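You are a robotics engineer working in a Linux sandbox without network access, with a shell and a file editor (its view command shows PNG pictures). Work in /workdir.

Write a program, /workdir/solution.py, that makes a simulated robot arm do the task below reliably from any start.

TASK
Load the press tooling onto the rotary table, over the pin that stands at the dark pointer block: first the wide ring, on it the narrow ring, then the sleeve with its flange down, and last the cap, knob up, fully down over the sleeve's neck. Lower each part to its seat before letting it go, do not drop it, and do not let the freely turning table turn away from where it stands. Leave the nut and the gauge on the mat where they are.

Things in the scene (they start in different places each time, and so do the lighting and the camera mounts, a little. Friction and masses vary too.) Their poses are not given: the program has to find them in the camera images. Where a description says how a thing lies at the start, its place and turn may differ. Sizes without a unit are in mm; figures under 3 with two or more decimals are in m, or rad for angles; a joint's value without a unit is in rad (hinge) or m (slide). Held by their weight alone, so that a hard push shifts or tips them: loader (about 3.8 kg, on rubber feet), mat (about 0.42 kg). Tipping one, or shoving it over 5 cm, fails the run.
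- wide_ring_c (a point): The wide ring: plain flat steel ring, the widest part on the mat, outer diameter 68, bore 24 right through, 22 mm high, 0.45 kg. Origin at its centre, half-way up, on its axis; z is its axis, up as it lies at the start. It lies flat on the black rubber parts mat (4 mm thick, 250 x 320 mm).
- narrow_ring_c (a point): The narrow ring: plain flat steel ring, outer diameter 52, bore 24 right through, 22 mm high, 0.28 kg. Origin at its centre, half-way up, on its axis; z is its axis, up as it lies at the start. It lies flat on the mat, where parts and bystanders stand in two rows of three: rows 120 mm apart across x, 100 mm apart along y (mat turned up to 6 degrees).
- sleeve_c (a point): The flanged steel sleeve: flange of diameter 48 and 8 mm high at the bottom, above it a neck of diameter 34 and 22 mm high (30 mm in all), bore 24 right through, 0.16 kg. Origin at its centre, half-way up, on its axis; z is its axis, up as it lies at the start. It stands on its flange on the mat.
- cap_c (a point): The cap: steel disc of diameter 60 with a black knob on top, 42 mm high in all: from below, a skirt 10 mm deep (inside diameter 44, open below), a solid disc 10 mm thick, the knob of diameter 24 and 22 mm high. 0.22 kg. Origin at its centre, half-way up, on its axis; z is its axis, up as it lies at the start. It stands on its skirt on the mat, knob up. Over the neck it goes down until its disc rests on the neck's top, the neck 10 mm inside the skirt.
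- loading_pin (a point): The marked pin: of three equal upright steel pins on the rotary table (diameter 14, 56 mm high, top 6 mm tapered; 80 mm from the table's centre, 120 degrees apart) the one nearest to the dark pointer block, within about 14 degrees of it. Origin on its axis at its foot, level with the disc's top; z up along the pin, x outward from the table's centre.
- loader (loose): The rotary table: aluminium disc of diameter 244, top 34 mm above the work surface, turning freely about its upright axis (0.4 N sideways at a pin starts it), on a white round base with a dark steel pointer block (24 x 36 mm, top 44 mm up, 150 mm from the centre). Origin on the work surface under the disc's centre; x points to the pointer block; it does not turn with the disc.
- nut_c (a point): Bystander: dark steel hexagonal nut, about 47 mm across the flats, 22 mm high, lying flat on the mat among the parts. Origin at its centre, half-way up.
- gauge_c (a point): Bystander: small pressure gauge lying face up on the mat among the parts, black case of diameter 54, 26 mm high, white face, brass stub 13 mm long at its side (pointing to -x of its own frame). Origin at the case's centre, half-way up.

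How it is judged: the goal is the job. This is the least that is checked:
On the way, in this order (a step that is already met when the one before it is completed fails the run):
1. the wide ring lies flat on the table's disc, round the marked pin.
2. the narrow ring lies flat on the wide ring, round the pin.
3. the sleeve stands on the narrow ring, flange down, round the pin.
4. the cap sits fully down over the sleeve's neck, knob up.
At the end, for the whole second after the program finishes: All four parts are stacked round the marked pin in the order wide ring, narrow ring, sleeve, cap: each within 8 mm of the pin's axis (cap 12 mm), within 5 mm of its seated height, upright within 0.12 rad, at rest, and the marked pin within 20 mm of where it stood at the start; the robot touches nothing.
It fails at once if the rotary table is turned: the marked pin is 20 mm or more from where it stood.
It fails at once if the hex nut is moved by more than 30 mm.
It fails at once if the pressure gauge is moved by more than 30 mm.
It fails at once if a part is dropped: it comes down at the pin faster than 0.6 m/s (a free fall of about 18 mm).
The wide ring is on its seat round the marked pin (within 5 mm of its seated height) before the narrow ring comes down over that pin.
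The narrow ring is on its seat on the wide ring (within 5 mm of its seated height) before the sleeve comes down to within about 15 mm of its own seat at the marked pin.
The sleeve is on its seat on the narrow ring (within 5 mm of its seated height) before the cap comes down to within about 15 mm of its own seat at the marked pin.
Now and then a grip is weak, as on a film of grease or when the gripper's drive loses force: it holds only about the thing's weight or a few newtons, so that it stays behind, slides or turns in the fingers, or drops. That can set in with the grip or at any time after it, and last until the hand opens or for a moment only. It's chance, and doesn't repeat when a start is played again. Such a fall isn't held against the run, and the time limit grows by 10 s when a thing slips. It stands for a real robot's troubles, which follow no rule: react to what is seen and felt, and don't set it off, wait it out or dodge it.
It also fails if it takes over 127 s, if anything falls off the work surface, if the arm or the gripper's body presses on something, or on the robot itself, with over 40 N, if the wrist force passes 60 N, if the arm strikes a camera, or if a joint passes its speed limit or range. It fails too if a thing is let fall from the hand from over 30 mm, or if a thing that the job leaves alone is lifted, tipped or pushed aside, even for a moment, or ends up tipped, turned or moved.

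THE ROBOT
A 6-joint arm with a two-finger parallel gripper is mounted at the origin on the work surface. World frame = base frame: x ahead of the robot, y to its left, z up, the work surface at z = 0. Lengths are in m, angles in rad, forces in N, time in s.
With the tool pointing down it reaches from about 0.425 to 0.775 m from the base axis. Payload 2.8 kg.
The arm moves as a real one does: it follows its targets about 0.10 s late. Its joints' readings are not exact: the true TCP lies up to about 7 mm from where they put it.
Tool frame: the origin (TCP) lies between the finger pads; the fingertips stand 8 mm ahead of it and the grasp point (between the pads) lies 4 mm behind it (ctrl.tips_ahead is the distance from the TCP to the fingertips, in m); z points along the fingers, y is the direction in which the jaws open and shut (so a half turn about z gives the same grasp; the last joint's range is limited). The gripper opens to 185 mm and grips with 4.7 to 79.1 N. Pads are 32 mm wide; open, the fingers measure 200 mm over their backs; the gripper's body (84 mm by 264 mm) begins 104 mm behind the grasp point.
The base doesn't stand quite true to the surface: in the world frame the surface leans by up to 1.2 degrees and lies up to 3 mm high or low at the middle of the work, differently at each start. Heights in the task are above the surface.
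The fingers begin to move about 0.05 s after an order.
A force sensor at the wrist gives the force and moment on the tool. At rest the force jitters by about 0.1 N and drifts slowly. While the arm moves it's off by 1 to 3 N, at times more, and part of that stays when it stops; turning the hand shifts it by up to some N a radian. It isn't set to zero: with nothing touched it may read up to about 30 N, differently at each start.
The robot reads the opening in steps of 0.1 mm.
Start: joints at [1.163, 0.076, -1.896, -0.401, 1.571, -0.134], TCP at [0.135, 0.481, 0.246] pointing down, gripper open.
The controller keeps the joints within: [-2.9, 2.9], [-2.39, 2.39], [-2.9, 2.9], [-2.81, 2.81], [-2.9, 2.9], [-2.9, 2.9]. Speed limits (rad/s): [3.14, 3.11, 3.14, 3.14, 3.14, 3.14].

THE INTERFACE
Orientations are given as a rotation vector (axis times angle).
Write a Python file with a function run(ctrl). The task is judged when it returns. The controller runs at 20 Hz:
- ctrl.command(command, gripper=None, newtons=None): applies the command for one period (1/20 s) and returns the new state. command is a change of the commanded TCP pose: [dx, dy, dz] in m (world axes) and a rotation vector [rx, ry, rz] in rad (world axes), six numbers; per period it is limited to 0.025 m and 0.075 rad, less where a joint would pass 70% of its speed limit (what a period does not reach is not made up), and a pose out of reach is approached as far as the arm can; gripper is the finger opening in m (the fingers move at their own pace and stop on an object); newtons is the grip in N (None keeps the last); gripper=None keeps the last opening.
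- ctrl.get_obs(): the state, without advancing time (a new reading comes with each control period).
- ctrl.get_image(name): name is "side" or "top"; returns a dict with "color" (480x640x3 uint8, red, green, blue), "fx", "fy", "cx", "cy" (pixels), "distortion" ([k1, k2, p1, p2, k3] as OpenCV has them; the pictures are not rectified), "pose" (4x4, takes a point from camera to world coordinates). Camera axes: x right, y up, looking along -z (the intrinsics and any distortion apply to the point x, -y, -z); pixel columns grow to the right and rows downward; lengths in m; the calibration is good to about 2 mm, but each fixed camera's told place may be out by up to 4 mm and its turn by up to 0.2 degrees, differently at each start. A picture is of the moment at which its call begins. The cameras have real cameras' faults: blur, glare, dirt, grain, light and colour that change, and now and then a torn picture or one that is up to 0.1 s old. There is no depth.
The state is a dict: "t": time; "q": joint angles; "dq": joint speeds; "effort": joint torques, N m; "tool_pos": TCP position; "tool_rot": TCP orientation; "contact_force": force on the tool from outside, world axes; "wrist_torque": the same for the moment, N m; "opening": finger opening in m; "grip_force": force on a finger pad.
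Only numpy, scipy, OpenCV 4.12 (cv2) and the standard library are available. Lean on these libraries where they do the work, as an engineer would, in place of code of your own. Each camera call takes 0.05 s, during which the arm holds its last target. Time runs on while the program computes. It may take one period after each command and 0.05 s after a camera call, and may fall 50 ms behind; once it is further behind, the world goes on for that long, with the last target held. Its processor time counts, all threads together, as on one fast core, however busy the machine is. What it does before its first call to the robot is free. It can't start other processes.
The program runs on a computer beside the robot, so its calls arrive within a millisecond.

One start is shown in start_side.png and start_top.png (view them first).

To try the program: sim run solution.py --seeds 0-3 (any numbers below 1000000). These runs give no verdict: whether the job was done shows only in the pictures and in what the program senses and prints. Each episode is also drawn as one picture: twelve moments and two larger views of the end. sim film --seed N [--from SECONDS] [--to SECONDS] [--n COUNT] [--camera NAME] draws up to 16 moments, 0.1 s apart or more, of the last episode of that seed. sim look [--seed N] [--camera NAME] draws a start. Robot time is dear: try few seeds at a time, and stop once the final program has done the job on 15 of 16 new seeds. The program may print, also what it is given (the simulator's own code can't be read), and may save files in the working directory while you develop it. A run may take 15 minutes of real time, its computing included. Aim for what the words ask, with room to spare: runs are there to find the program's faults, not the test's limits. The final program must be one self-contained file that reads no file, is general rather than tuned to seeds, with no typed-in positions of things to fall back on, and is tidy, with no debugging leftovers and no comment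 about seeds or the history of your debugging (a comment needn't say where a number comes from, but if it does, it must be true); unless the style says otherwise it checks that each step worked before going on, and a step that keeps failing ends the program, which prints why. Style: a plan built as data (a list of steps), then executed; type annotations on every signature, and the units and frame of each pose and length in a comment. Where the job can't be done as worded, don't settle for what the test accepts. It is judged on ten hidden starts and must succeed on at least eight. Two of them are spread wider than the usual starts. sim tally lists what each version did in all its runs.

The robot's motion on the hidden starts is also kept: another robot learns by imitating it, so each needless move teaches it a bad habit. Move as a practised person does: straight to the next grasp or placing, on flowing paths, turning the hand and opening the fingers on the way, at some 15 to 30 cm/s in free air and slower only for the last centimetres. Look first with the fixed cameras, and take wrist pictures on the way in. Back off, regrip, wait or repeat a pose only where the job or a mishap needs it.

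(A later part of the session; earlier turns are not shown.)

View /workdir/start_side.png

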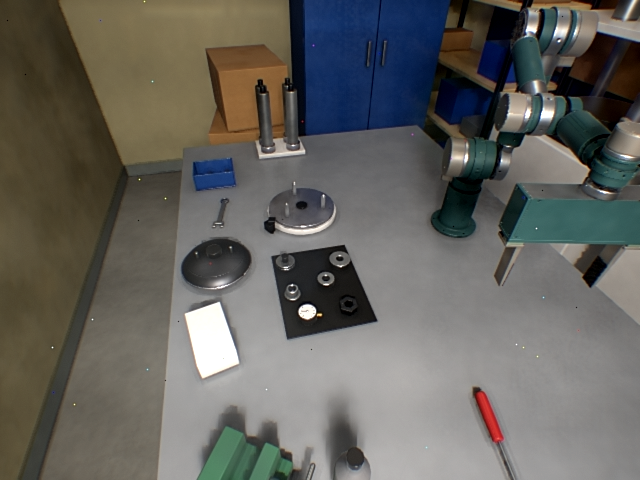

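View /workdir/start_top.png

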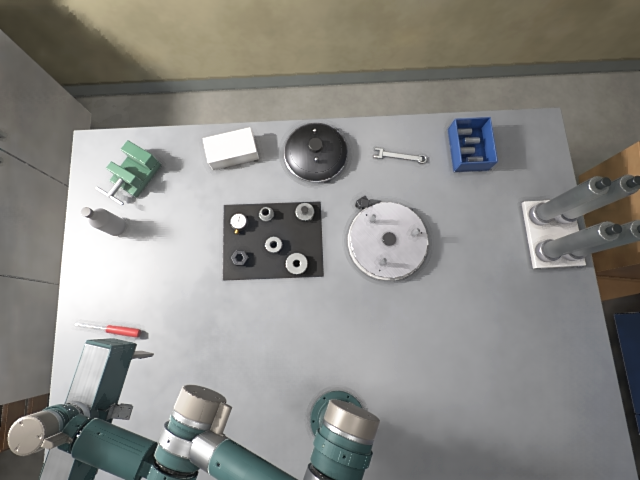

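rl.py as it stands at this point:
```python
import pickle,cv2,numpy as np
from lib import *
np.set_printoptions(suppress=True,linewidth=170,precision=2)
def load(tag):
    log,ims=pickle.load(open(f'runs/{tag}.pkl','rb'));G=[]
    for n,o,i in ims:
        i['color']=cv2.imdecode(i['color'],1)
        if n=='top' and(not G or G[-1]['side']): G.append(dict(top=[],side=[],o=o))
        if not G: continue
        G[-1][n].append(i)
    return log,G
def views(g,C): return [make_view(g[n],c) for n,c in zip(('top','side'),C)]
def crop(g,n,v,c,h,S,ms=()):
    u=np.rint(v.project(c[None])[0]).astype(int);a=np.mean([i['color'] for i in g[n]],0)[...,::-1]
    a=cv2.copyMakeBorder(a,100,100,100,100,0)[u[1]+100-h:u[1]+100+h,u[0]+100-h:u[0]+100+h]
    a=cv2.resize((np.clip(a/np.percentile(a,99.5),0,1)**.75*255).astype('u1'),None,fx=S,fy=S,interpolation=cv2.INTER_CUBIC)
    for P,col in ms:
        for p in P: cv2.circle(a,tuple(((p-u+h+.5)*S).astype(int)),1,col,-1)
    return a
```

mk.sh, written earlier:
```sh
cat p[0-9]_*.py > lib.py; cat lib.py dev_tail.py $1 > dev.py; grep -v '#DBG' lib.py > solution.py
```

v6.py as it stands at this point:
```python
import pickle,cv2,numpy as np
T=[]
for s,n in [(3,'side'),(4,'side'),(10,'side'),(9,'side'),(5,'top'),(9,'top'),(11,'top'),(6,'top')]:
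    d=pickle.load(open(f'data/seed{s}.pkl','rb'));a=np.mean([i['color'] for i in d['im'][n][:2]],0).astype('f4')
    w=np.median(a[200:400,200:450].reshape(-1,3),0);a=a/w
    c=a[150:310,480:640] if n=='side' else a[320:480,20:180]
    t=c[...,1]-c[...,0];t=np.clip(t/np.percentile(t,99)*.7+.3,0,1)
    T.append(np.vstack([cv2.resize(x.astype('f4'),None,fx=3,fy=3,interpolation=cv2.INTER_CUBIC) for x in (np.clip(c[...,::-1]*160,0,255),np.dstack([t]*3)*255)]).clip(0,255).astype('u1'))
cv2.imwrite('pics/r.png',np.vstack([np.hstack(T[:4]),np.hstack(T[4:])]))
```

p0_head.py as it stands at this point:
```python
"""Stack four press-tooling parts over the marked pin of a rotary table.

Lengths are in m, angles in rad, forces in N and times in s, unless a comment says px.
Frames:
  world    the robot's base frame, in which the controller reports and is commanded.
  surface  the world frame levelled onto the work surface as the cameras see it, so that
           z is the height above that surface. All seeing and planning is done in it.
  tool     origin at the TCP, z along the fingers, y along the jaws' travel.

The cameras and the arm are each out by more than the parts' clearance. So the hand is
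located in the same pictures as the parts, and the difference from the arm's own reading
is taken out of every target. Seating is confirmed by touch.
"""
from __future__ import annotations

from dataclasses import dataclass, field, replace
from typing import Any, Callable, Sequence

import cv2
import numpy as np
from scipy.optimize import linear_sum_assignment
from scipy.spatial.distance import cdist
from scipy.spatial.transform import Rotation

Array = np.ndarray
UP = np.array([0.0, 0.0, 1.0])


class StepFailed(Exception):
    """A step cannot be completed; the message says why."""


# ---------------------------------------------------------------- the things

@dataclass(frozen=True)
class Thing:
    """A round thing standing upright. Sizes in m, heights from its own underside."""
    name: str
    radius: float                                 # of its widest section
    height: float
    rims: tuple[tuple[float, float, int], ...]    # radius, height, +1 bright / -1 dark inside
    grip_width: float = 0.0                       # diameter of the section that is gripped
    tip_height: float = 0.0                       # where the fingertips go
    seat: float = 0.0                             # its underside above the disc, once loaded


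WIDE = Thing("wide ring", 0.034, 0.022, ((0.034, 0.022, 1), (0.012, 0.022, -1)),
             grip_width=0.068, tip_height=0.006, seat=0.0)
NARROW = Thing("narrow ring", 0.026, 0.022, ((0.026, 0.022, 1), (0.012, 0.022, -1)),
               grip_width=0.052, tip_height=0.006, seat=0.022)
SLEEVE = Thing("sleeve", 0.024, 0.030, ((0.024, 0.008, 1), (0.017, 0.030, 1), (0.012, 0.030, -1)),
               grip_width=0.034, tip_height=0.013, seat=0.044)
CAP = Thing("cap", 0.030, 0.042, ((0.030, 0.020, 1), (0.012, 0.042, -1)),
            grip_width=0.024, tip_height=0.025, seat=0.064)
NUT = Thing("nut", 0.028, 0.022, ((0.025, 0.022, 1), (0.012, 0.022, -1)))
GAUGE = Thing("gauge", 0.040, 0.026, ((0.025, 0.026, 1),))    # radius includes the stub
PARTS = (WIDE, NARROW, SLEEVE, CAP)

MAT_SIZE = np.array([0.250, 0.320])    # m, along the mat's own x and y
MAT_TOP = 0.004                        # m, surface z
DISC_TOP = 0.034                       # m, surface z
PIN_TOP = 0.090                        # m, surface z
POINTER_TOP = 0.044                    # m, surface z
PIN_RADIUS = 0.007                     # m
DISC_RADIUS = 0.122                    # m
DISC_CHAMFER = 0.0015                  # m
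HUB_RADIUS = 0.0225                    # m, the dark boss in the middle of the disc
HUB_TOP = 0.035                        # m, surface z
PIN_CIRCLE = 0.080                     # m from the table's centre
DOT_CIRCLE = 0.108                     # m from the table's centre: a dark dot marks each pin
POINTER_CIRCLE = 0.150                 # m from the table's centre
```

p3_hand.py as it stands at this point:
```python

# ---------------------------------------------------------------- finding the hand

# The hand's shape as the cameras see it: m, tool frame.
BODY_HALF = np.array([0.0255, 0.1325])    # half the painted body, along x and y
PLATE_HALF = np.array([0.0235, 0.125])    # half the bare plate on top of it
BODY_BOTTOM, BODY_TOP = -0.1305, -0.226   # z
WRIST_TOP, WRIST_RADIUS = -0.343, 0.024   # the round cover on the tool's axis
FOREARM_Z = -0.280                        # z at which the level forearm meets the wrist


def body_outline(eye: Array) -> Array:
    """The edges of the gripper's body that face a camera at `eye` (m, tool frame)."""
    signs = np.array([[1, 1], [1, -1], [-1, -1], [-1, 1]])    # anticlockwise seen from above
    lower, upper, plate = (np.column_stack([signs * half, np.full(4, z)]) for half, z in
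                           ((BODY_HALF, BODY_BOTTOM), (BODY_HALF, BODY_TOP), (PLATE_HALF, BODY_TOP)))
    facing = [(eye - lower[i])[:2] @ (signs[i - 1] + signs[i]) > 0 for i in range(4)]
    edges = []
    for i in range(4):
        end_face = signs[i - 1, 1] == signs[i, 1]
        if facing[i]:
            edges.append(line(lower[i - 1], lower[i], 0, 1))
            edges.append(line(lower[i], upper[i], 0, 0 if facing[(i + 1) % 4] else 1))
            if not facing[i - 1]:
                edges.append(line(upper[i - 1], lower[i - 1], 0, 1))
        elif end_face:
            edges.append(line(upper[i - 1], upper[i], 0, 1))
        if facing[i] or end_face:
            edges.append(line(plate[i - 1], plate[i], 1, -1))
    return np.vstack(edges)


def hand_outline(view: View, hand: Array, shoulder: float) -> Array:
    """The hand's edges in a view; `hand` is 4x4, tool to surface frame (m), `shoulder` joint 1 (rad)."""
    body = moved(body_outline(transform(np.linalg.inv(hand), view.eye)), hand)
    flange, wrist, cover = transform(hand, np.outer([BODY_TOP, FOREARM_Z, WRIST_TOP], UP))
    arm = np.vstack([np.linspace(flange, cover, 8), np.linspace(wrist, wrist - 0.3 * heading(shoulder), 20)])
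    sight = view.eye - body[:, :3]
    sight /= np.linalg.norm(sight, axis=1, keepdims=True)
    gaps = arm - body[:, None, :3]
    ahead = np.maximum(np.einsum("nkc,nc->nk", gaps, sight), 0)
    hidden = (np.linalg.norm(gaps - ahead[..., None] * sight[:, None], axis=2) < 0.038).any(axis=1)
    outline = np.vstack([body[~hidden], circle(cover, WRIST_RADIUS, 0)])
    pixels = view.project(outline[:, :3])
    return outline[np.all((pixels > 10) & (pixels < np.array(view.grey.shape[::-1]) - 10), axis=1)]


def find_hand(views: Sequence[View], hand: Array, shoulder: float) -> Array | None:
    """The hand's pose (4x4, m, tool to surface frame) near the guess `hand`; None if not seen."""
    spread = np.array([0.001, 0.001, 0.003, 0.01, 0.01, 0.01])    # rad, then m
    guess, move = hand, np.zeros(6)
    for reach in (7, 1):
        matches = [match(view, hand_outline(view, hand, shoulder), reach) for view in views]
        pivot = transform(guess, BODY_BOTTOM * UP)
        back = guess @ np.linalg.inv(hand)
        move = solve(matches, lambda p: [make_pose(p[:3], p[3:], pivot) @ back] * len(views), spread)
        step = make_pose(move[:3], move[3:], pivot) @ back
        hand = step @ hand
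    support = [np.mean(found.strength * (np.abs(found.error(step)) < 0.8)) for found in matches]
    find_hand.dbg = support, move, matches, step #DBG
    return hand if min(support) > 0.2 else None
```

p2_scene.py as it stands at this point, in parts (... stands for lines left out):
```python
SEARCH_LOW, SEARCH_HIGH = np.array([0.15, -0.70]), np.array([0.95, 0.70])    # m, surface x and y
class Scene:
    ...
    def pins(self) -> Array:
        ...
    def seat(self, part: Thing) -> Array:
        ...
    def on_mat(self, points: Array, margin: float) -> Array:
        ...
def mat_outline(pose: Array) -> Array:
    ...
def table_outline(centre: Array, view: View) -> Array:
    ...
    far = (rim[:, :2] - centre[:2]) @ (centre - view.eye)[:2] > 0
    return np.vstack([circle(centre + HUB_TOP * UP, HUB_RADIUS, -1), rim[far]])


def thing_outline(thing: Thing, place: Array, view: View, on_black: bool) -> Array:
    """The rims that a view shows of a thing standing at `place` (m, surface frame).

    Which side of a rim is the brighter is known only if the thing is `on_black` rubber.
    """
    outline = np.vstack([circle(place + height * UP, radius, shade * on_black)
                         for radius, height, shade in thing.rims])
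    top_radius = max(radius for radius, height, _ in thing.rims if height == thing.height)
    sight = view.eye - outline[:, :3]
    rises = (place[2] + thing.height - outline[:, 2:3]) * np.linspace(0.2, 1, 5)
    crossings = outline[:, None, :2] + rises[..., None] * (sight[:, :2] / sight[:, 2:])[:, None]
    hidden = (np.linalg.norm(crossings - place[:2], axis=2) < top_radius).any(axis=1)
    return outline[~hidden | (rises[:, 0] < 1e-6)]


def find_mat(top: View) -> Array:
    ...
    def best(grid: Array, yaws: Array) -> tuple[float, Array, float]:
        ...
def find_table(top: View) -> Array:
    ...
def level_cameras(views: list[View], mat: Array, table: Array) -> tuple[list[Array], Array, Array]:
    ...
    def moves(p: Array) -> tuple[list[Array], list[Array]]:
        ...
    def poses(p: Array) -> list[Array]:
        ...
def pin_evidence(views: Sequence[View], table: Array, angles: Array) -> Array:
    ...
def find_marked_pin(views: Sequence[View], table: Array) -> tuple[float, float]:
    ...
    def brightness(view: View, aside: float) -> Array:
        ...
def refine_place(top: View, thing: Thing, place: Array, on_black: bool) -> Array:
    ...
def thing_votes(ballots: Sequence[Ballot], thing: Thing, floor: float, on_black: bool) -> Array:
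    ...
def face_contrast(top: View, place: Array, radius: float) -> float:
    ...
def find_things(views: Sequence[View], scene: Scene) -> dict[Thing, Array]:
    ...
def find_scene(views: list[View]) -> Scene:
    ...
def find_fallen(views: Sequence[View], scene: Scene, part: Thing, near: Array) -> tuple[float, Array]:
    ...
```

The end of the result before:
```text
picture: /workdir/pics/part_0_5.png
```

```bash
cd /workdir; sed -i 's/HUB_TOP = 0.035 /HUB_TOP = 0.036 /' p0_head.py; sh mk.sh; cat > t4.py <<'E'
from rl import *
import io,contextlib,os
if not os.path.exists('data/off.pkl'):
  S=[]
  for tag in '2270174 2270101 2270104 2270063'.split():
    log,G=load(tag)
    sc=find_scene(views(G[0],[np.eye(4)]*2));truth={}
    hs=[]
    for g in G[1:]:
        o=g['o'];V=views(g,sc.corrections);H=sc.corrections[0]@make_pose(o['tool_rot'],o['tool_pos'],0*UP)
        if len(g['top'])==1:
            p=PARTS[len(truth)];h=find_hand(V,H,o['q'][0])[:3,3];h[2]=DISC_TOP if np.linalg.norm(h-sc.table)<.14 else 0;truth[p]=h
    S.append((sc,truth,G[-1]))
  pickle.dump(S,open('data/off.pkl','wb'))
S=pickle.load(open('data/off.pkl','rb'));T=[]
for sc,truth,g in S:
    V=views(g,sc.corrections);truth={p:v for p,v in zip(PARTS,truth.values())};sc.places={k:v for k,v in zip((NUT,GAUGE),[v for t,v in sc.places.items() if t.name in('nut','gauge')])}|truth;r=[];r2=[]
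    for p,t in truth.items():
        with contextlib.redirect_stdout(io.StringIO()) as f: sup,pl=find_fallen(V,sc,p,t+[.03,-.04,0])
        print(p.name,'%.2f'%sup,(pl-t)*1e3, f.getvalue().strip() if np.linalg.norm(pl-t)>.003 else '')
        for n,v,rr in zip(('top','side'),V,(r,r2)): rr.append(crop(g,n,v,t+.015*UP,20,6,[(v.project(thing_outline(p,t,v,0)[::2,:3]),(0,0,255))]))
    T.append(np.hstack(r+r2))
cv2.imwrite('pics/r.png',np.vstack(T))
E
python3 t4.py | tail -16
```

View /workdir/pics/r.png

```text
mat 0.8183037638664246
table 1.8183319568634033 0.773811936378479
ptr [0.14 0.98 0.15]
margin 0.24 support [0.45 0.69 0.42 0.58 0.34 0.79] next 0.14
mat 0.8310185670852661
table 1.60933518409729 0.879977822303772
ptr [ 0.06  0.82 -0.  ]
margin 0.32 support [0.53 0.72 0.57 0.62 0.41 0.76] next 0.19
mat 0.8186098337173462
table 1.5355638265609741 0.848855197429657
ptr [0.1  0.91 0.08]
margin 0.43 support [0.65 0.73 0.61 0.59 0.43 0.8 ] next 0.2
Traceback (most recent call last):
  File "/workdir/t4.py", line 12, in <module>
    p=PARTS[len(truth)];h=find_hand(V,H,o['q'][0])[:3,3];h[2]=DISC_TOP if np.linalg.norm(h-sc.table)<.14 else 0;truth[p]=h
                          ~~~~~~~~~~~~~~~~~~~~~~~~^^^^^^
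TypeError: 'NoneType' object is not subscriptable
```

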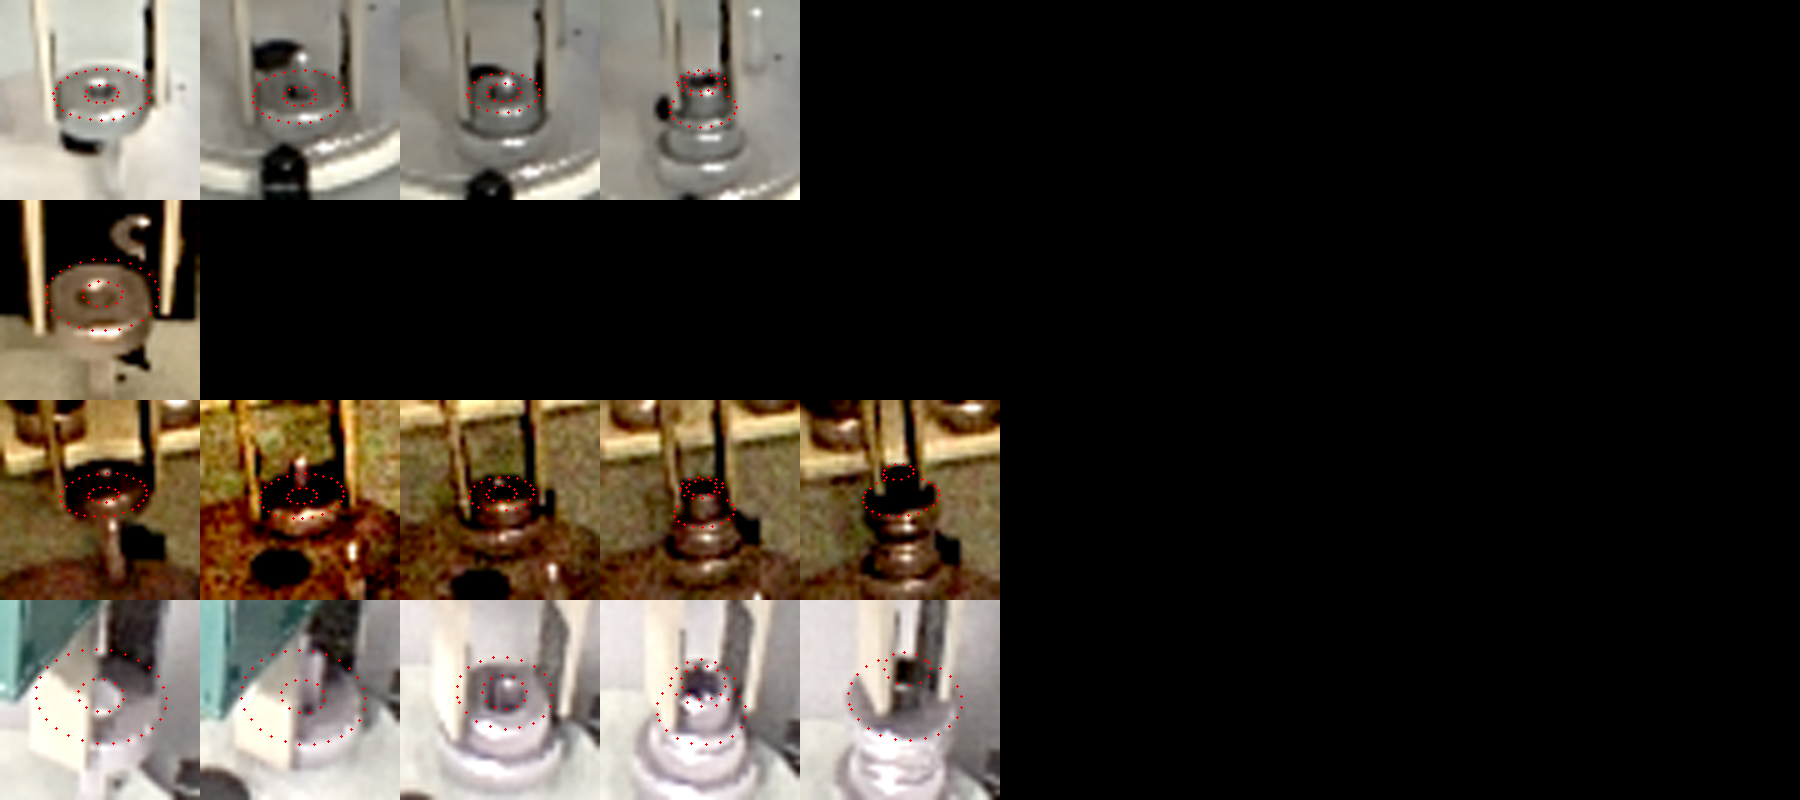

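```bash
cd /workdir; cat > t5.py <<'E'
from rl import *
import io,contextlib,sys,os
tags=sys.argv[1:];W=[]
for tag in tags:
    log,G=load(tag)
    with contextlib.redirect_stdout(io.StringIO()): sc=find_scene(views(G[0],[np.eye(4)]*2))
    print(tag)
    for g in G[1:]:
        o=g['o'];V=views(g,sc.corrections);H=sc.corrections[0]@make_pose(o['tool_rot'],o['tool_pos'],0*UP);h=find_hand(V,H,o['q'][0]);sup,mv,M,st=find_hand.dbg
        print('  ',len(g['top']),(H[:3,3]*1e3).round(),(mv[3:]*1e3).round(1),np.array(sup),'' if h is not None else 'NONE')
        W.append((min(sup),np.hstack([crop(g,n,v,H[:3,3]+.19*UP,60,4,[(v.project(transform(st,m.points))[::2],(0,0,255))]) for n,v,m in zip(('top','side'),V,M)])))
W.sort(key=lambda w:w[0]);cv2.imwrite('pics/r.png',np.vstack([np.hstack([W[i][1],W[i+1][1]]) for i in(0,2,4)]))
E
python3 t5.py 2270174 2270101 2270104 2270063
```

View /workdir/pics/r.png

```text
2270174
   2 [ 412. -293.   65.] [1.8 0.3 2.1] [0.75 0.51] 
   2 [ 410. -292.   15.] [2.1 0.  1.7] [0.75 0.42] 
   1 [400. 241.  18.] [ 0.7  1.5 -1.4] [0.66 0.65] 
   2 [455. -96.  18.] [ 1.3 -0.2  1. ] [0.64 0.54] 
   1 [607.  64.  50.] [1.2 0.9 1.1] [0.54 0.58] 
   2 [ 547. -312.   23.] [2.7 0.2 2.9] [0.71 0.53] 
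   1 [480. 318.  24.] [ 0.6  2.1 -0.8] [0.65 0.63] 
   2 [ 589. -128.   36.] [1.7 0.3 2.1] [0.61 0.55] 
   1 [513. 153.  72.] [0.2 1.8 0. ] [0.55 0.54] 
   2 [ 409. -294.   29.] [1.9 0.1 2.7] [0.76 0.49] 
2270101
   2 [ 452. -250.   64.] [ 0.2  1.9 -1.8] [0.73 0.55] 
   2 [ 452. -250.   20.] [ 0.2  2.2 -1.3] [0.71 0.54] 
   1 [511.  89.  15.] [-1.2  1.  -1.5] [0.5  0.62] 
   2 [ 538. -131.   21.] [-0.7  1.7 -0.4] [0.66 0.61] 
   1 [530. 247.  50.] [-1.2  1.8 -0. ] [0.57 0.63] 
   2 [436. -48.  28.] [-0.3  1.2 -1.3] [0.64 0.59] 
   1 [622.  89.  21.] [-0.7  2.2  0.1] [0.4  0.72] 
   2 [ 538. -222.   38.] [-0.5  2.2 -0.4] [0.74 0.62] 
   1 [463. 356.  68.] [-1.2  2.5  0.7] [0.56 0.73] 
   2 [ 452. -251.   33.] [-0.5  2.2 -0. ] [0.73 0.54] 
2270104
   2 [ 485. -185.   64.] [ 6.2  3.3 -1.7] [0.64 0.56] 
   2 [ 478. -187.   19.] [ 6.4  3.2 -0.7] [0.66 0.63] 
   1 [605.  17.  14.] [ 4.1  0.  -3.6] [0.13 0.7 ] NONE
   2 [485. -54.  19.] [ 5.9  3.5 -0.7] [0.31 0.66] 
   1 [560. 195.  49.] [ 3.4  3.3 -1.1] [0.25 0.77] 
   2 [485.  38.  27.] [ 5.7  4.7 -0.1] [0.35 0.69] 
   1 [417. 187.  23.] [ 5.5  3.8 -0.5] [0.55 0.76] 
   2 [ 565. -124.   38.] [ 5.5  3.2 -0.6] [0.47 0.69] 
   1 [630. 307.  69.] [ 2.6  3.2 -1. ] [0.27 0.8 ] 
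   2 [ 479. -186.   32.] [ 6.1  3.1 -0.5] [0.65 0.63] 
2270063
   2 [560. 338.  64.] [-2.9  2.2  1.8] [0.56 0.76] 
   2 [561. 336.  16.] [-2.6  1.9  1.4] [0.58 0.73] 
   1 [ 520. -167.   42.] [0.3 1.8 4. ] [0.57 0.65] 
   2 [405. 161.  16.] [-1.9  1.3  1.6] [0.5  0.72] 
   1 [532.  48.  11.] [-1.   1.3  2.4] [0.39 0.73] 
   2 [410. 259.  24.] [-3.   1.7  1.3] [0.59 0.72] 
   1 [ 395. -208.   50.] [-0.1  1.2  3.4] [0.6  0.63] 
   2 [531. 244.  36.] [-2.5  2.4  2.1] [0.62 0.76] 
   1 [621. -22.  29.] [-0.4  1.5  3.2] [0.44 0.7 ] 
   2 [562. 337.  29.] [-2.7  2.2  1.8] [0.59 0.72]
```

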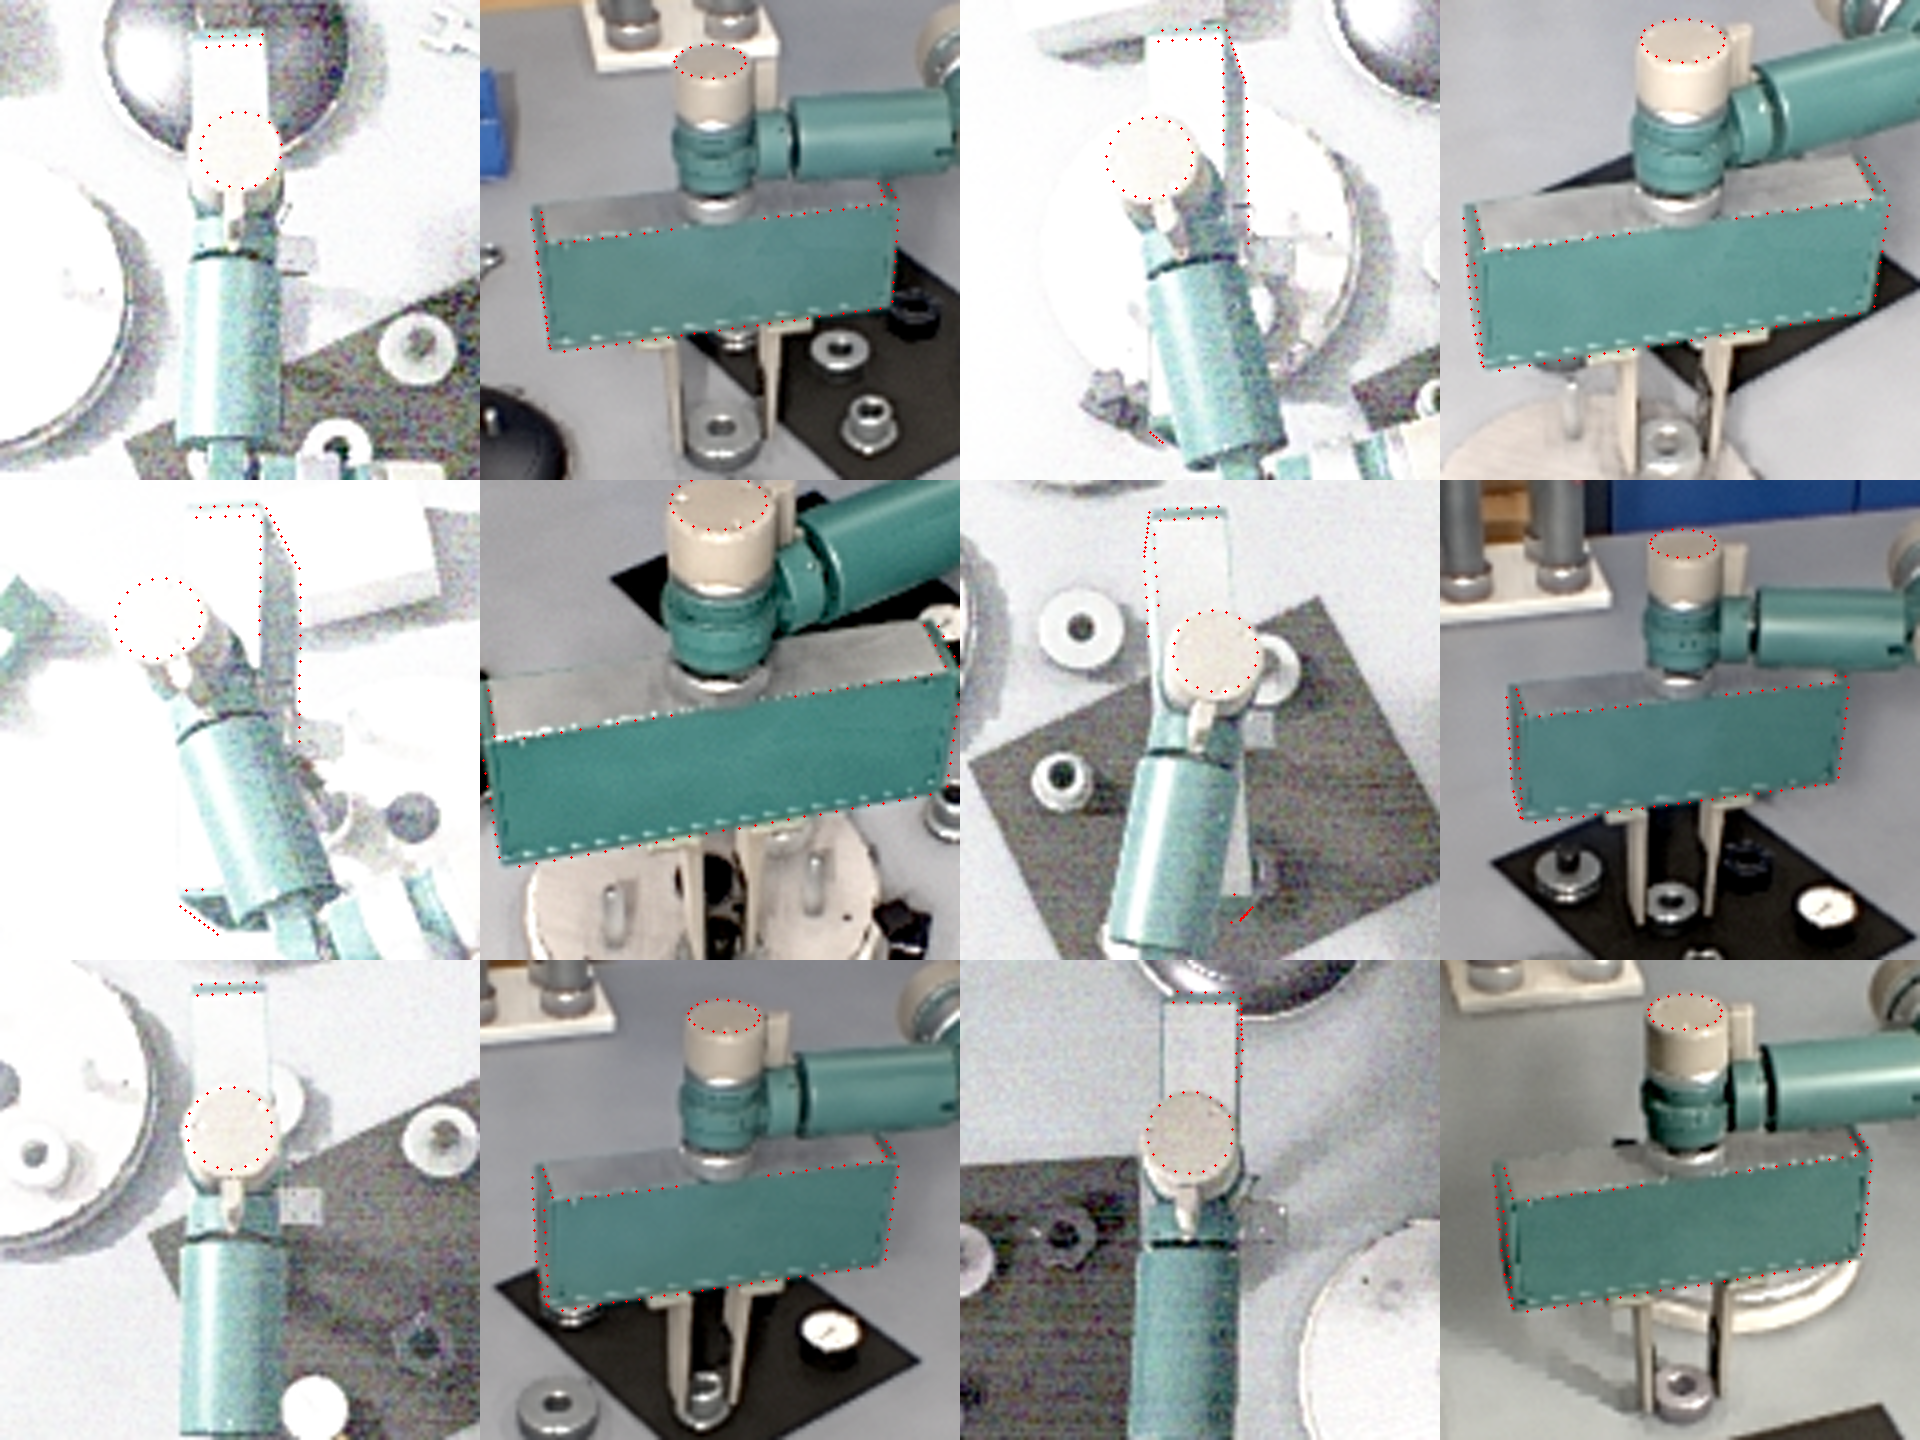

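```bash
cd /workdir; python3 - <<'E'
s=open('p3_hand.py').read()
s=s.replace('''        elif end_face:
            edges.append(line(upper[i - 1], upper[i], 0, 1))
''','''        else:
            edges.append(line(upper[i - 1], upper[i], 0, int(end_face)))
''')
s=s.replace("FOREARM_Z = -0.280                        # z at which the level forearm meets the wrist","FOREARM_Z, FOREARM_RADIUS = -0.280, 0.030  # the level tube that leads to the wrist\nFOREARM_SPAN = np.array([0.060, 0.150])   # its plain stretch, from the tool's axis")
s=s.replace('''    outline = np.vstack([body[~hidden], circle(cover, WRIST_RADIUS, 0)])
''','''    outer, inner = wrist - np.outer(FOREARM_SPAN, heading(shoulder))
    flank = np.cross(outer - inner, view.eye - outer)
    flank *= FOREARM_RADIUS / np.linalg.norm(flank)
    outline = np.vstack([body[~hidden], circle(cover, WRIST_RADIUS, 0),
                         line(inner + flank, outer + flank, 0, 1), line(outer - flank, inner - flank, 0, 1)])
''')
open('p3_hand.py','w').write(s)
E
sh mk.sh; cat > t6.py <<'E'
from rl import *
import io,contextlib,sys,os,lib
from multiprocessing import Pool
cv2.setNumThreads(1)
S=[]
for tag in '2265969 2267674 2267586 2270174 2270101 2270104 2270063'.split():
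    log,G=load(tag)
    with contextlib.redirect_stdout(io.StringIO()): sc=find_scene(views(G[0],[np.eye(4)]*2))
    for g in G[1:11:2]+[G[4]]:
        o=g['o'];S.append((tag,views(g,sc.corrections),sc.corrections[0]@make_pose(o['tool_rot'],o['tool_pos'],0*UP),o['q'][0]))
def one(a):
    g,i=a
    lib.BODY_HALF=g[:2];lib.PLATE_HALF=g[2:4];lib.BODY_TOP,lib.WRIST_TOP,lib.WRIST_RADIUS,lib.FOREARM_Z,lib.FOREARM_RADIUS=g[4:]
    tag,V,H,q=S[i];find_hand(V,H,q);sup,mv,M,st=find_hand.dbg
    return sum(np.sum(m.strength*np.exp(-m.error(st)**2/.5)) for m in M)/200,sup,mv
P=Pool(4)
def cost(g): return sum(r[0] for r in P.map(one,[(g,i) for i in range(len(S))]))
g=np.r_[BODY_HALF,PLATE_HALF,BODY_TOP,WRIST_TOP,WRIST_RADIUS,FOREARM_Z,FOREARM_RADIUS];best=cost(g)
for st in (.003,.0015,.001,.0005):
    for i in [8,7,0,1,2,3,4,5,6]:
        for s in(1,-1):
            while True:
                h=g.copy();h[i]+=s*st;c=cost(h)
                if c>best: best,g=c,h
                else: break
    print(best,g*1e3)
for i in range(len(S)):
    c,sup,mv=one((g,i));print(S[i][0],(S[i][2][:3,3]*1e3).round(),(mv[3:]*1e3).round(1),np.degrees(mv[:3]),np.array(sup))
E
time python3 t6.py
```

```text
48.723606946049564 [  25.5  132.5   23.5  125.  -226.  -343.    27.  -277.    30. ]
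49.11367572301017 [  25.5  132.5   23.5  125.  -226.  -341.5   27.  -275.5   30. ]
49.12208071510455 [  25.5  131.5   23.5  125.  -226.  -341.5   27.  -275.5   30. ]
49.276449446844936 [  25.5  132.    24.   125.  -226.5 -341.5   27.5 -276.    30.5]
2265969 [556. -66.  63.] [-0.6  1.1 -0.7] [ 0.01 -0.01  0.12] [0.65 0.62]
2265969 [486. 310. 118.] [-2.5  1.6 -0.8] [ 0.01 -0.02  0.2 ] [0.72 0.72]
2265969 [ 628. -159.   18.] [ 0.6  1.1 -0.5] [ 0.01 -0.01 -0.  ] [0.69 0.56]
2265969 [ 661. -275.   26.] [1.1 1.  0.9] [ 0.01 -0.    0.04] [0.7  0.55]
2265969 [462. -86.  38.] [-0.3  0.2 -1.1] [ 0.01 -0.01  0.11] [0.69 0.66]
2265969 [489. 309.  49.] [-2.   1.8 -1.3] [ 0.   -0.02  0.19] [0.71 0.72]
2267674 [512. 392.  62.] [ 3.4  4.2 -0.7] [ 0.   -0.03  0.07] [0.72 0.66]
2267674 [ 585. -205.  117.] [ 5.   1.8 -2.5] [ 0.   -0.01 -0.08] [0.73 0.51]
2267674 [ 583. -205.   47.] [ 5.4  1.7 -3.1] [ 0.   -0.01 -0.05] [0.7  0.53]
2267674 [ 582. -205.   71.] [ 5.3  1.8 -2.8] [-0.   -0.01 -0.08] [0.74 0.53]
2267674 [600. 284.  25.] [ 3.8  4.2 -0.8] [-0.   -0.03  0.06] [0.65 0.72]
2267674 [ 583. -205.   47.] [ 5.5  1.7 -3. ] [ 0.   -0.01 -0.05] [0.7  0.53]
2267586 [496. 230.  63.] [-3.1  1.  -0.6] [-0.   -0.01  0.06] [0.66 0.45]
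2267586 [ 571. -388.  118.] [-3.3  2.5  1.7] [-0.   -0.01 -0.08] [0.56 0.28]
2267586 [ 574. -390.   44.] [-2.1  1.2 -0.1] [-0.01 -0.01 -0.04] [0.62 0.29]
2267586 [ 573. -389.   66.] [-2.7  1.6  0.3] [-0.   -0.01 -0.07] [0.61 0.28]
2267586 [461.  56.  26.] [-2.9  1.1 -1.3] [-0.01 -0.   -0.06] [0.65 0.44]
2267586 [ 574. -390.   44.] [-2.3  1.5  0.7] [-0.01 -0.01 -0.04] [0.62 0.21]
2270174 [ 412. -293.   65.] [1.6 0.5 3.4] [-0.01 -0.    0.05] [0.68 0.5 ]
2270174 [400. 241.  18.] [ 0.4  1.2 -1.7] [ 0.   -0.02  0.04] [0.67 0.62]
2270174 [607.  64.  50.] [1.3 0.8 1. ] [-0.   -0.01 -0.01] [0.62 0.56]
2270174 [480. 318.  24.] [ 0.3  1.8 -1.2] [ 0.   -0.01  0.05] [0.64 0.59]
2270174 [513. 153.  72.] [-0.   1.2 -0.2] [ 0.   -0.01  0.05] [0.59 0.56]
2270174 [455. -96.  18.] [1.  0.1 1.4] [-0.01 -0.01 -0.05] [0.64 0.52]
2270101 [ 452. -250.   64.] [-0.2  2.2 -0.6] [-0.01 -0.01 -0.1 ] [0.7  0.53]
2270101 [511.  89.  15.] [-0.6  1.5 -1.3] [-0.01 -0.01 -0.13] [0.58 0.65]
2270101 [530. 247.  50.] [-1.3  1.7 -0.2] [ 0.   -0.02  0.04] [0.6  0.65]
2270101 [622.  89.  21.] [-0.7  1.9 -0.3] [-0.   -0.02 -0.03] [0.57 0.7 ]
2270101 [463. 356.  68.] [-1.1  1.5 -0.3] [ 0.01 -0.02 -0.03] [0.59 0.71]
2270101 [ 538. -131.   21.] [-0.6  2.4 -0.2] [-0.01 -0.01 -0.15] [0.66 0.6 ]
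2270104 [ 485. -185.   64.] [ 6.   2.9 -1.3] [-0.   -0.01 -0.05] [0.63 0.57]
2270104 [605.  17.  14.] [ 4.8  3.1 -1. ] [-0.   -0.01  0.01] [0.4  0.67]
2270104 [560. 195.  49.] [ 4.2  3.5 -0.9] [-0.   -0.01  0.02] [0.43 0.72]
2270104 [417. 187.  23.] [ 5.4  3.4 -1.1] [-0.   -0.02 -0.01] [0.57 0.71]
2270104 [630. 307.  69.] [ 3.   3.5 -0.6] [-0.   -0.01  0.08] [0.33 0.71]
2270104 [485. -54.  19.] [ 5.6  4.1 -0.2] [-0.   -0.01 -0.03] [0.41 0.65]
2270063 [560. 338.  64.] [-2.8  2.   2. ] [ 0.01 -0.02  0.14] [0.57 0.71]
2270063 [ 520. -167.   42.] [-0.1  1.3  4. ] [ 0.   -0.01  0.04] [0.6  0.63]
2270063 [532.  48.  11.] [-1.2  1.9  2.9] [-0.   -0.01  0.  ] [0.48 0.69]
2270063 [ 395. -208.   50.] [-0.3  0.8  3.8] [-0.  -0.   0.1] [0.58 0.61]
2270063 [621. -22.  29.] [-0.6  1.7  3.4] [-0.   -0.01  0.07] [0.49 0.68]
2270063 [405. 161.  16.] [-2.   0.9  1.4] [-0.   -0.01  0.07] [0.6  0.67]

real	0m44.924s
user	2m6.205s
sys	0m0.821s
```

```bash
cd /workdir; python3 - <<'E'
s=open('p3_hand.py').read()
a=s.index("# The hand's shape");b=s.index("def body_outline")
s=s[:a]+'''# The hand's shape as the cameras see it: m, tool frame.
BODY_HALF = np.array([0.0255, 0.132])         # half the painted body, along x and y
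PLATE_HALF = np.array([0.024, 0.125])         # half the bare plate on top of it
BODY_BOTTOM, BODY_TOP = -0.1305, -0.2265      # z
WRIST_TOP, WRIST_RADIUS = -0.3415, 0.0275     # the round cover on the tool's axis
FOREARM_Z, FOREARM_RADIUS = -0.276, 0.0305    # the level tube that leads to the wrist
FOREARM_SPAN = np.array([0.060, 0.150])       # its plain stretch, from the tool's axis


'''+s[b:]
s=s.replace("min(support) > 0.2","min(support) > 0.17")
open('p3_hand.py','w').write(s)
s=open('p2_scene.py').read()
s=s.replace('''    top_radius = max(''','''    if not on_black:
        foot = circle(place, thing.rims[0][0], 0)
        outline = np.vstack([outline, foot[(foot[:, :2] - place[:2]) @ (view.eye - place)[:2] > 0]])
    top_radius = max(''').replace("Which side of a rim is the brighter is known only if the thing is `on_black` rubber.","Only `on_black` rubber is it known which side of a rim is the brighter; elsewhere the foot shows too.")
s=s.replace("(np.linalg.norm(crossings - place[:2], axis=2) < top_radius)","(np.linalg.norm(crossings - place[:2], axis=2) < top_radius - 1e-4)")
open('p2_scene.py','w').write(s)
E
sh mk.sh; python3 t4.py | tail -16
```

View /workdir/pics/r.png

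```text
wide ring 0.45 [2.56 1.9  0.  ] fallen [(-1.0, array([231.,   2.,   4.])), (0.45, array([403., 244.,   0.])), (0.12, array([581., 148.,  34.])), (0.05, array([531.,  72.,  34.])), (0.08, array([511.,  74.,  45.]))]
narrow ring 0.28 [1.85 1.99 0.  ] 
sleeve 0.27 [-0.03 -5.75  0.  ] fallen [(-1.0, array([310.,  80.,   4.])), (0.27, array([482., 320.,   0.])), (0.1, array([584., 124.,  34.])), (0.04, array([526.,  88.,  78.])), (0.06, array([530., 108.,  89.]))]
cap 0.23 [-2.02 -5.41  0.  ] fallen [(0.11, array([457., -55.,   4.])), (0.13, array([415., 263.,   0.])), (0.23, array([515., 157.,  34.])), (0.06, array([533.,  81.,  98.])), (0.07, array([537.,  51., 109.]))]
wide ring 0.40 [4.11 0.8  0.  ] fallen [(0.12, array([391., -11.,   4.])), (0.4, array([513.,  93.,   0.])), (0.06, array([461., 249.,  34.])), (-1.0, array([ 341., -149.,   34.])), (-1.0, array([ 341., -149.,   45.]))]
narrow ring 0.23 [ 2.05 -0.15  0.  ] 
sleeve 0.23 [-4.9 -2.8  0. ] fallen [(0.1, array([585.,  11.,   4.])), (0.23, array([623.,  91.,   0.])), (0.06, array([513., 229.,  34.])), (-1.0, array([ 451., -149.,   78.])), (-1.0, array([ 451., -149.,   89.]))]
cap 0.25 [-2.41 -4.03  0.  ] fallen [(-1.0, array([292., 118.,   4.])), (0.15, array([394., 276.,   0.])), (0.25, array([464., 360.,  34.])), (0.02, array([460., 278.,  98.])), (0.06, array([430., 270., 109.]))]
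wide ring 0.39 [2.75 0.77 0.  ] 
narrow ring 0.26 [2.23 2.14 0.  ] fallen [(0.09, array([492.,  83.,   4.])), (0.11, array([504., 295.,   0.])), (0.26, array([568., 201.,  34.])), (0.03, array([568., 273.,  56.])), (0.07, array([578., 251.,  67.]))]
sleeve 0.23 [-3.22 -6.41  0.  ] fallen [(0.1, array([496.,  94.,   4.])), (0.23, array([424., 190.,   0.])), (0.08, array([624., 222.,  34.])), (0.01, array([550., 276.,  78.])), (0.09, array([576., 250.,  89.]))]
cap 0.22 [-1.87 -6.16  0.  ] fallen [(0.08, array([503.,  84.,   4.])), (0.14, array([513., 300.,   0.])), (0.22, array([633., 306.,  34.])), (0.03, array([565., 266.,  98.])), (0.07, array([583., 266., 109.]))]
wide ring 0.27 [2.77 3.05 0.  ] fallen [(-1.0, array([ 350., -405.,    4.])), (0.07, array([ 504., -279.,    0.])), (0.27, array([ 522., -163.,   34.])), (0.08, array([ 472., -225.,   34.])), (0.08, array([ 452., -201.,   45.]))]
narrow ring 0.35 [1.46 1.09 0.  ] 
sleeve 0.21 [0.02 2.2  0.  ] 
cap 0.31 [-0.    0.52  0.  ]
```

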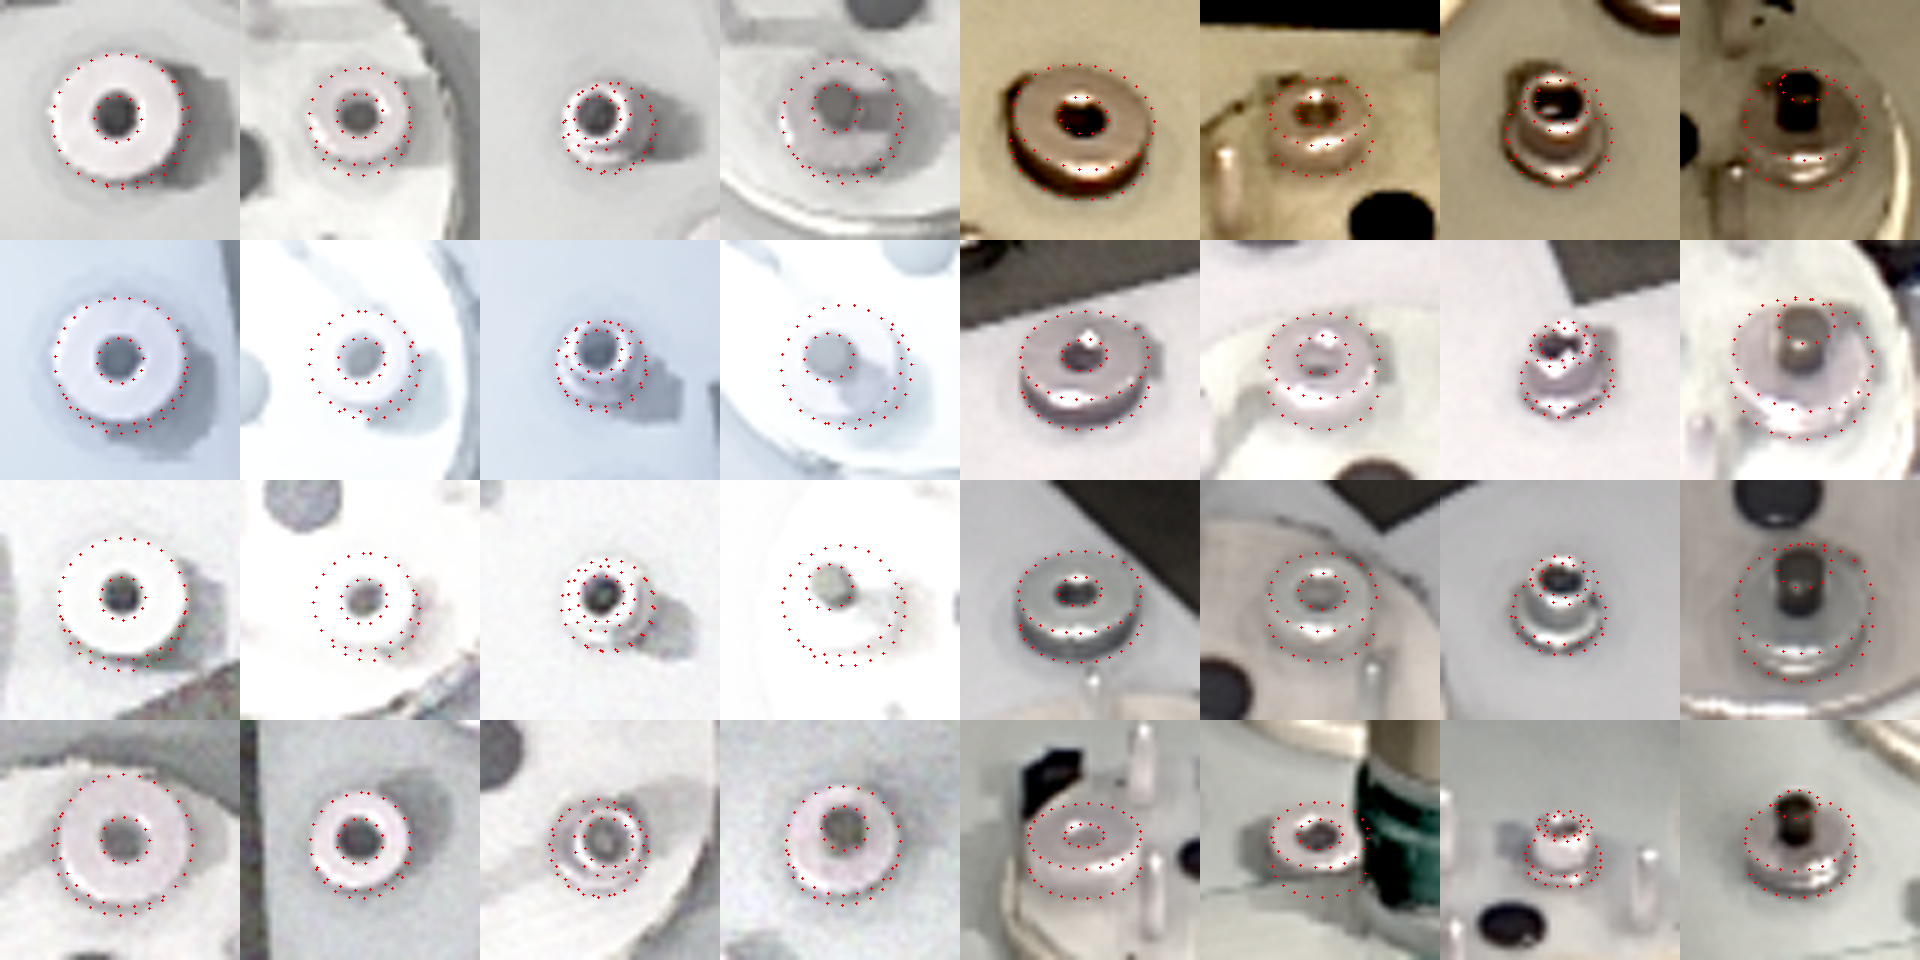

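```bash
cd /workdir; python3 - <<'E'
s=open('p2_scene.py').read()
s=s.replace('''    outline = np.vstack([circle(place + height * UP, radius, shade * on_black)
''','''    outline = np.vstack([circle(place + height * UP, radius, shade if on_black or shade < 0 else 0)
''').replace("Only `on_black` rubber is it known which side of a rim is the brighter; elsewhere the foot shows too.","Only `on_black` rubber is the steel sure to be brighter than its ground; elsewhere the foot shows too.")
open('p2_scene.py','w').write(s)
s=open('p3_hand.py').read()
s=s.replace("spread = np.array([0.001, 0.001, 0.003,","spread = np.array([TILT, TILT, 0.003,").replace("def body_outline","TILT=0.001\ndef body_outline")
open('p3_hand.py','w').write(s)
E
sh mk.sh; python3 t4.py | tail -16 | cut -c1-50; cat > t7.py <<'E'
from rl import *
import io,contextlib,lib
E={}
for tag in '2270174 2270101 2270104 2270063'.split():
    log,G=load(tag)
    with contextlib.redirect_stdout(io.StringIO()): sc=find_scene(views(G[0],[np.eye(4)]*2))
    top=views(G[-1],sc.corrections)[0];k=0
    for g in G[1:]:
        if len(g['top'])!=1: continue
        o=g['o'];V=views(g,sc.corrections);H=sc.corrections[0]@make_pose(o['tool_rot'],o['tool_pos'],0*UP);p=PARTS[k];k+=1
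        out=[]
        for T in(.001,.005,.02):
            lib.TILT=T;h=find_hand(V,H,o['q'][0]);c=h[:3,3].copy();c[2]=DISC_TOP if np.linalg.norm(c-sc.table)<.14 else 0
            if T==.001:
                t=c.copy()
                for r in(2,1):
                    m=match(top,circle(t+p.height*UP,.012,-1),r);t[:2]+=solve([m],lambda p:[make_pose(0*UP,[*p,0],0*UP)],np.full(2,.02))
            out+=[((t-c)[:2]*1e3).round(1),np.degrees(find_hand.dbg[1][:2])];E.setdefault(T,[]).append((t-c)[:2]*1e3)
        print(tag,p.name[:4],(c*1e3).round(),*out,'readtilt',np.degrees(H[:2,2]))
for T in E: print(T,np.mean(E[T],0),np.std(E[T],0))
E
python3 t7.py
```

```text
wide ring 0.50 [2.38 1.82 0.  ] 
narrow ring 0.35 [1.67 1.81 0.  ] 
sleeve 0.32 [-0.66 -4.74  0.  ] fallen [(-1.0, arr
cap 0.28 [-1.44 -5.05  0.  ] fallen [(0.11, array(
wide ring 0.45 [3.54 0.89 0.  ] fallen [(0.13, arr
narrow ring 0.30 [ 2.07 -0.13  0.  ] 
sleeve 0.29 [-2.44  0.58  0.  ] 
cap 0.31 [-1.41 -3.18  0.  ] fallen [(-1.0, array(
wide ring 0.44 [2.82 0.73 0.  ] 
narrow ring 0.32 [2.5  2.33 0.  ] fallen [(0.1, ar
sleeve 0.28 [-3.2  -6.27  0.  ] fallen [(0.13, arr
cap 0.28 [-0.99 -5.09  0.  ] fallen [(0.11, array(
wide ring 0.33 [2.46 2.85 0.  ] fallen [(-1.0, arr
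narrow ring 0.41 [1.35 0.9  0.  ] 
sleeve 0.24 [-0.17  2.38  0.  ] 
cap 0.36 [-0.05  0.44  0.  ] 
2270174 wide [403. 242.   0.] [2.  1.3] [ 0.   -0.02] [1.1 1.2] [ 0.02 -0.23] [0.3 1.2] [ 0.02 -0.46] readtilt [0.22 0.27]
2270174 narr [610.  64.  34.] [1.3 1. ] [-0.   -0.01] [1.1 1.3] [-0.09 -0.17] [0.  2.5] [-0.38 -0.48] readtilt [0.09 0.15]
2270174 slee [481. 320.   0.] [3.  0.8] [ 0.   -0.01] [2.3 0.8] [ 0.02 -0.2 ] [1.5 0.8] [ 0.03 -0.42] readtilt [0.02 0.18]
2270174 cap [515. 155.  34.] [ 2.2 -1.2] [ 0.   -0.01] [ 1.6 -1.4] [ 0.04 -0.19] [ 0.6 -1.6] [ 0.08 -0.44] readtilt [0.11 0.19]
2270101 wide [511.  88.   0.] [1.8 0.8] [-0.01 -0.01] [1.3 1.8] [-0.22 -0.12] [0.8 3.3] [-0.56 -0.27] readtilt [0.27 0.18]
2270101 narr [531. 248.  34.] [2.6 0.3] [ 0.   -0.02] [1.5 0.2] [ 0.02 -0.28] [0.2 0.2] [ 0.02 -0.56] readtilt [0.24 0.2 ]
2270101 slee [623.  90.   0.] [ 2.7 -0.1] [-0.   -0.02] [1.8 0.1] [-0.04 -0.26] [1.  0.5] [-0.13 -0.51] readtilt [0.1  0.17]
2270101 cap [464. 360.  34.] [ 0.3 -1.5] [ 0.01 -0.02] [-0.6 -2.1] [ 0.14 -0.25] [-1.4 -3.2] [ 0.39 -0.45] readtilt [0.14 0.23]
2270104 wide [611.  19.   0.] [2.8 0.3] [-0.   -0.01] [2.4 0.6] [-0.06 -0.12] [2.1 1.4] [-0.24 -0.26] readtilt [0.18 0.07]
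2270104 narr [565. 198.  34.] [3.1 1.1] [-0.   -0.01] [2.9 1.3] [-0.03 -0.19] [2.2 1.3] [-0.03 -0.38] readtilt [0.13 0.12]
2270104 slee [424. 190.   0.] [3.1 0.5] [-0.   -0.02] [2.3 0.4] [ 0.01 -0.3 ] [1.4 0.2] [ 0.04 -0.56] readtilt [0.26 0.16]
2270104 cap [633. 310.  34.] [-0.1 -2.6] [-0.   -0.01] [-0.6 -2.4] [-0.05 -0.13] [-0.9 -2.1] [-0.12 -0.22] readtilt [0.16 0.14]
2270063 wide [ 521. -165.   34.] [0.3 1.1] [ 0.   -0.01] [-0.1  1.1] [ 0.01 -0.14] [-0.8  1.1] [-0.01 -0.32] readtilt [ 0.11 -0.05]
2270063 narr [533.  48.   0.] [1.  0.5] [-0.   -0.01] [0.3 0.9] [-0.1  -0.23] [-0.6  2.1] [-0.39 -0.47] readtilt [0.2  0.03]
2270063 slee [ 395. -208.   34.] [1.4 0.3] [-0. -0.] [1.3 0.3] [-0.02 -0.03] [1.1 0.6] [-0.09 -0.11] readtilt [ 0.15 -0.08]
2270063 cap [622. -22.   0.] [-0.4  0.3] [-0.   -0.01] [-1.1  0.8] [-0.09 -0.22] [-1.8  2.5] [-0.45 -0.44] readtilt [0.11 0.02]
0.001 [1.68 0.18] [1.15 1.04]
0.005 [1.09 0.3 ] [1.16 1.18]
0.02 [0.36 0.68] [1.15 1.67]
```

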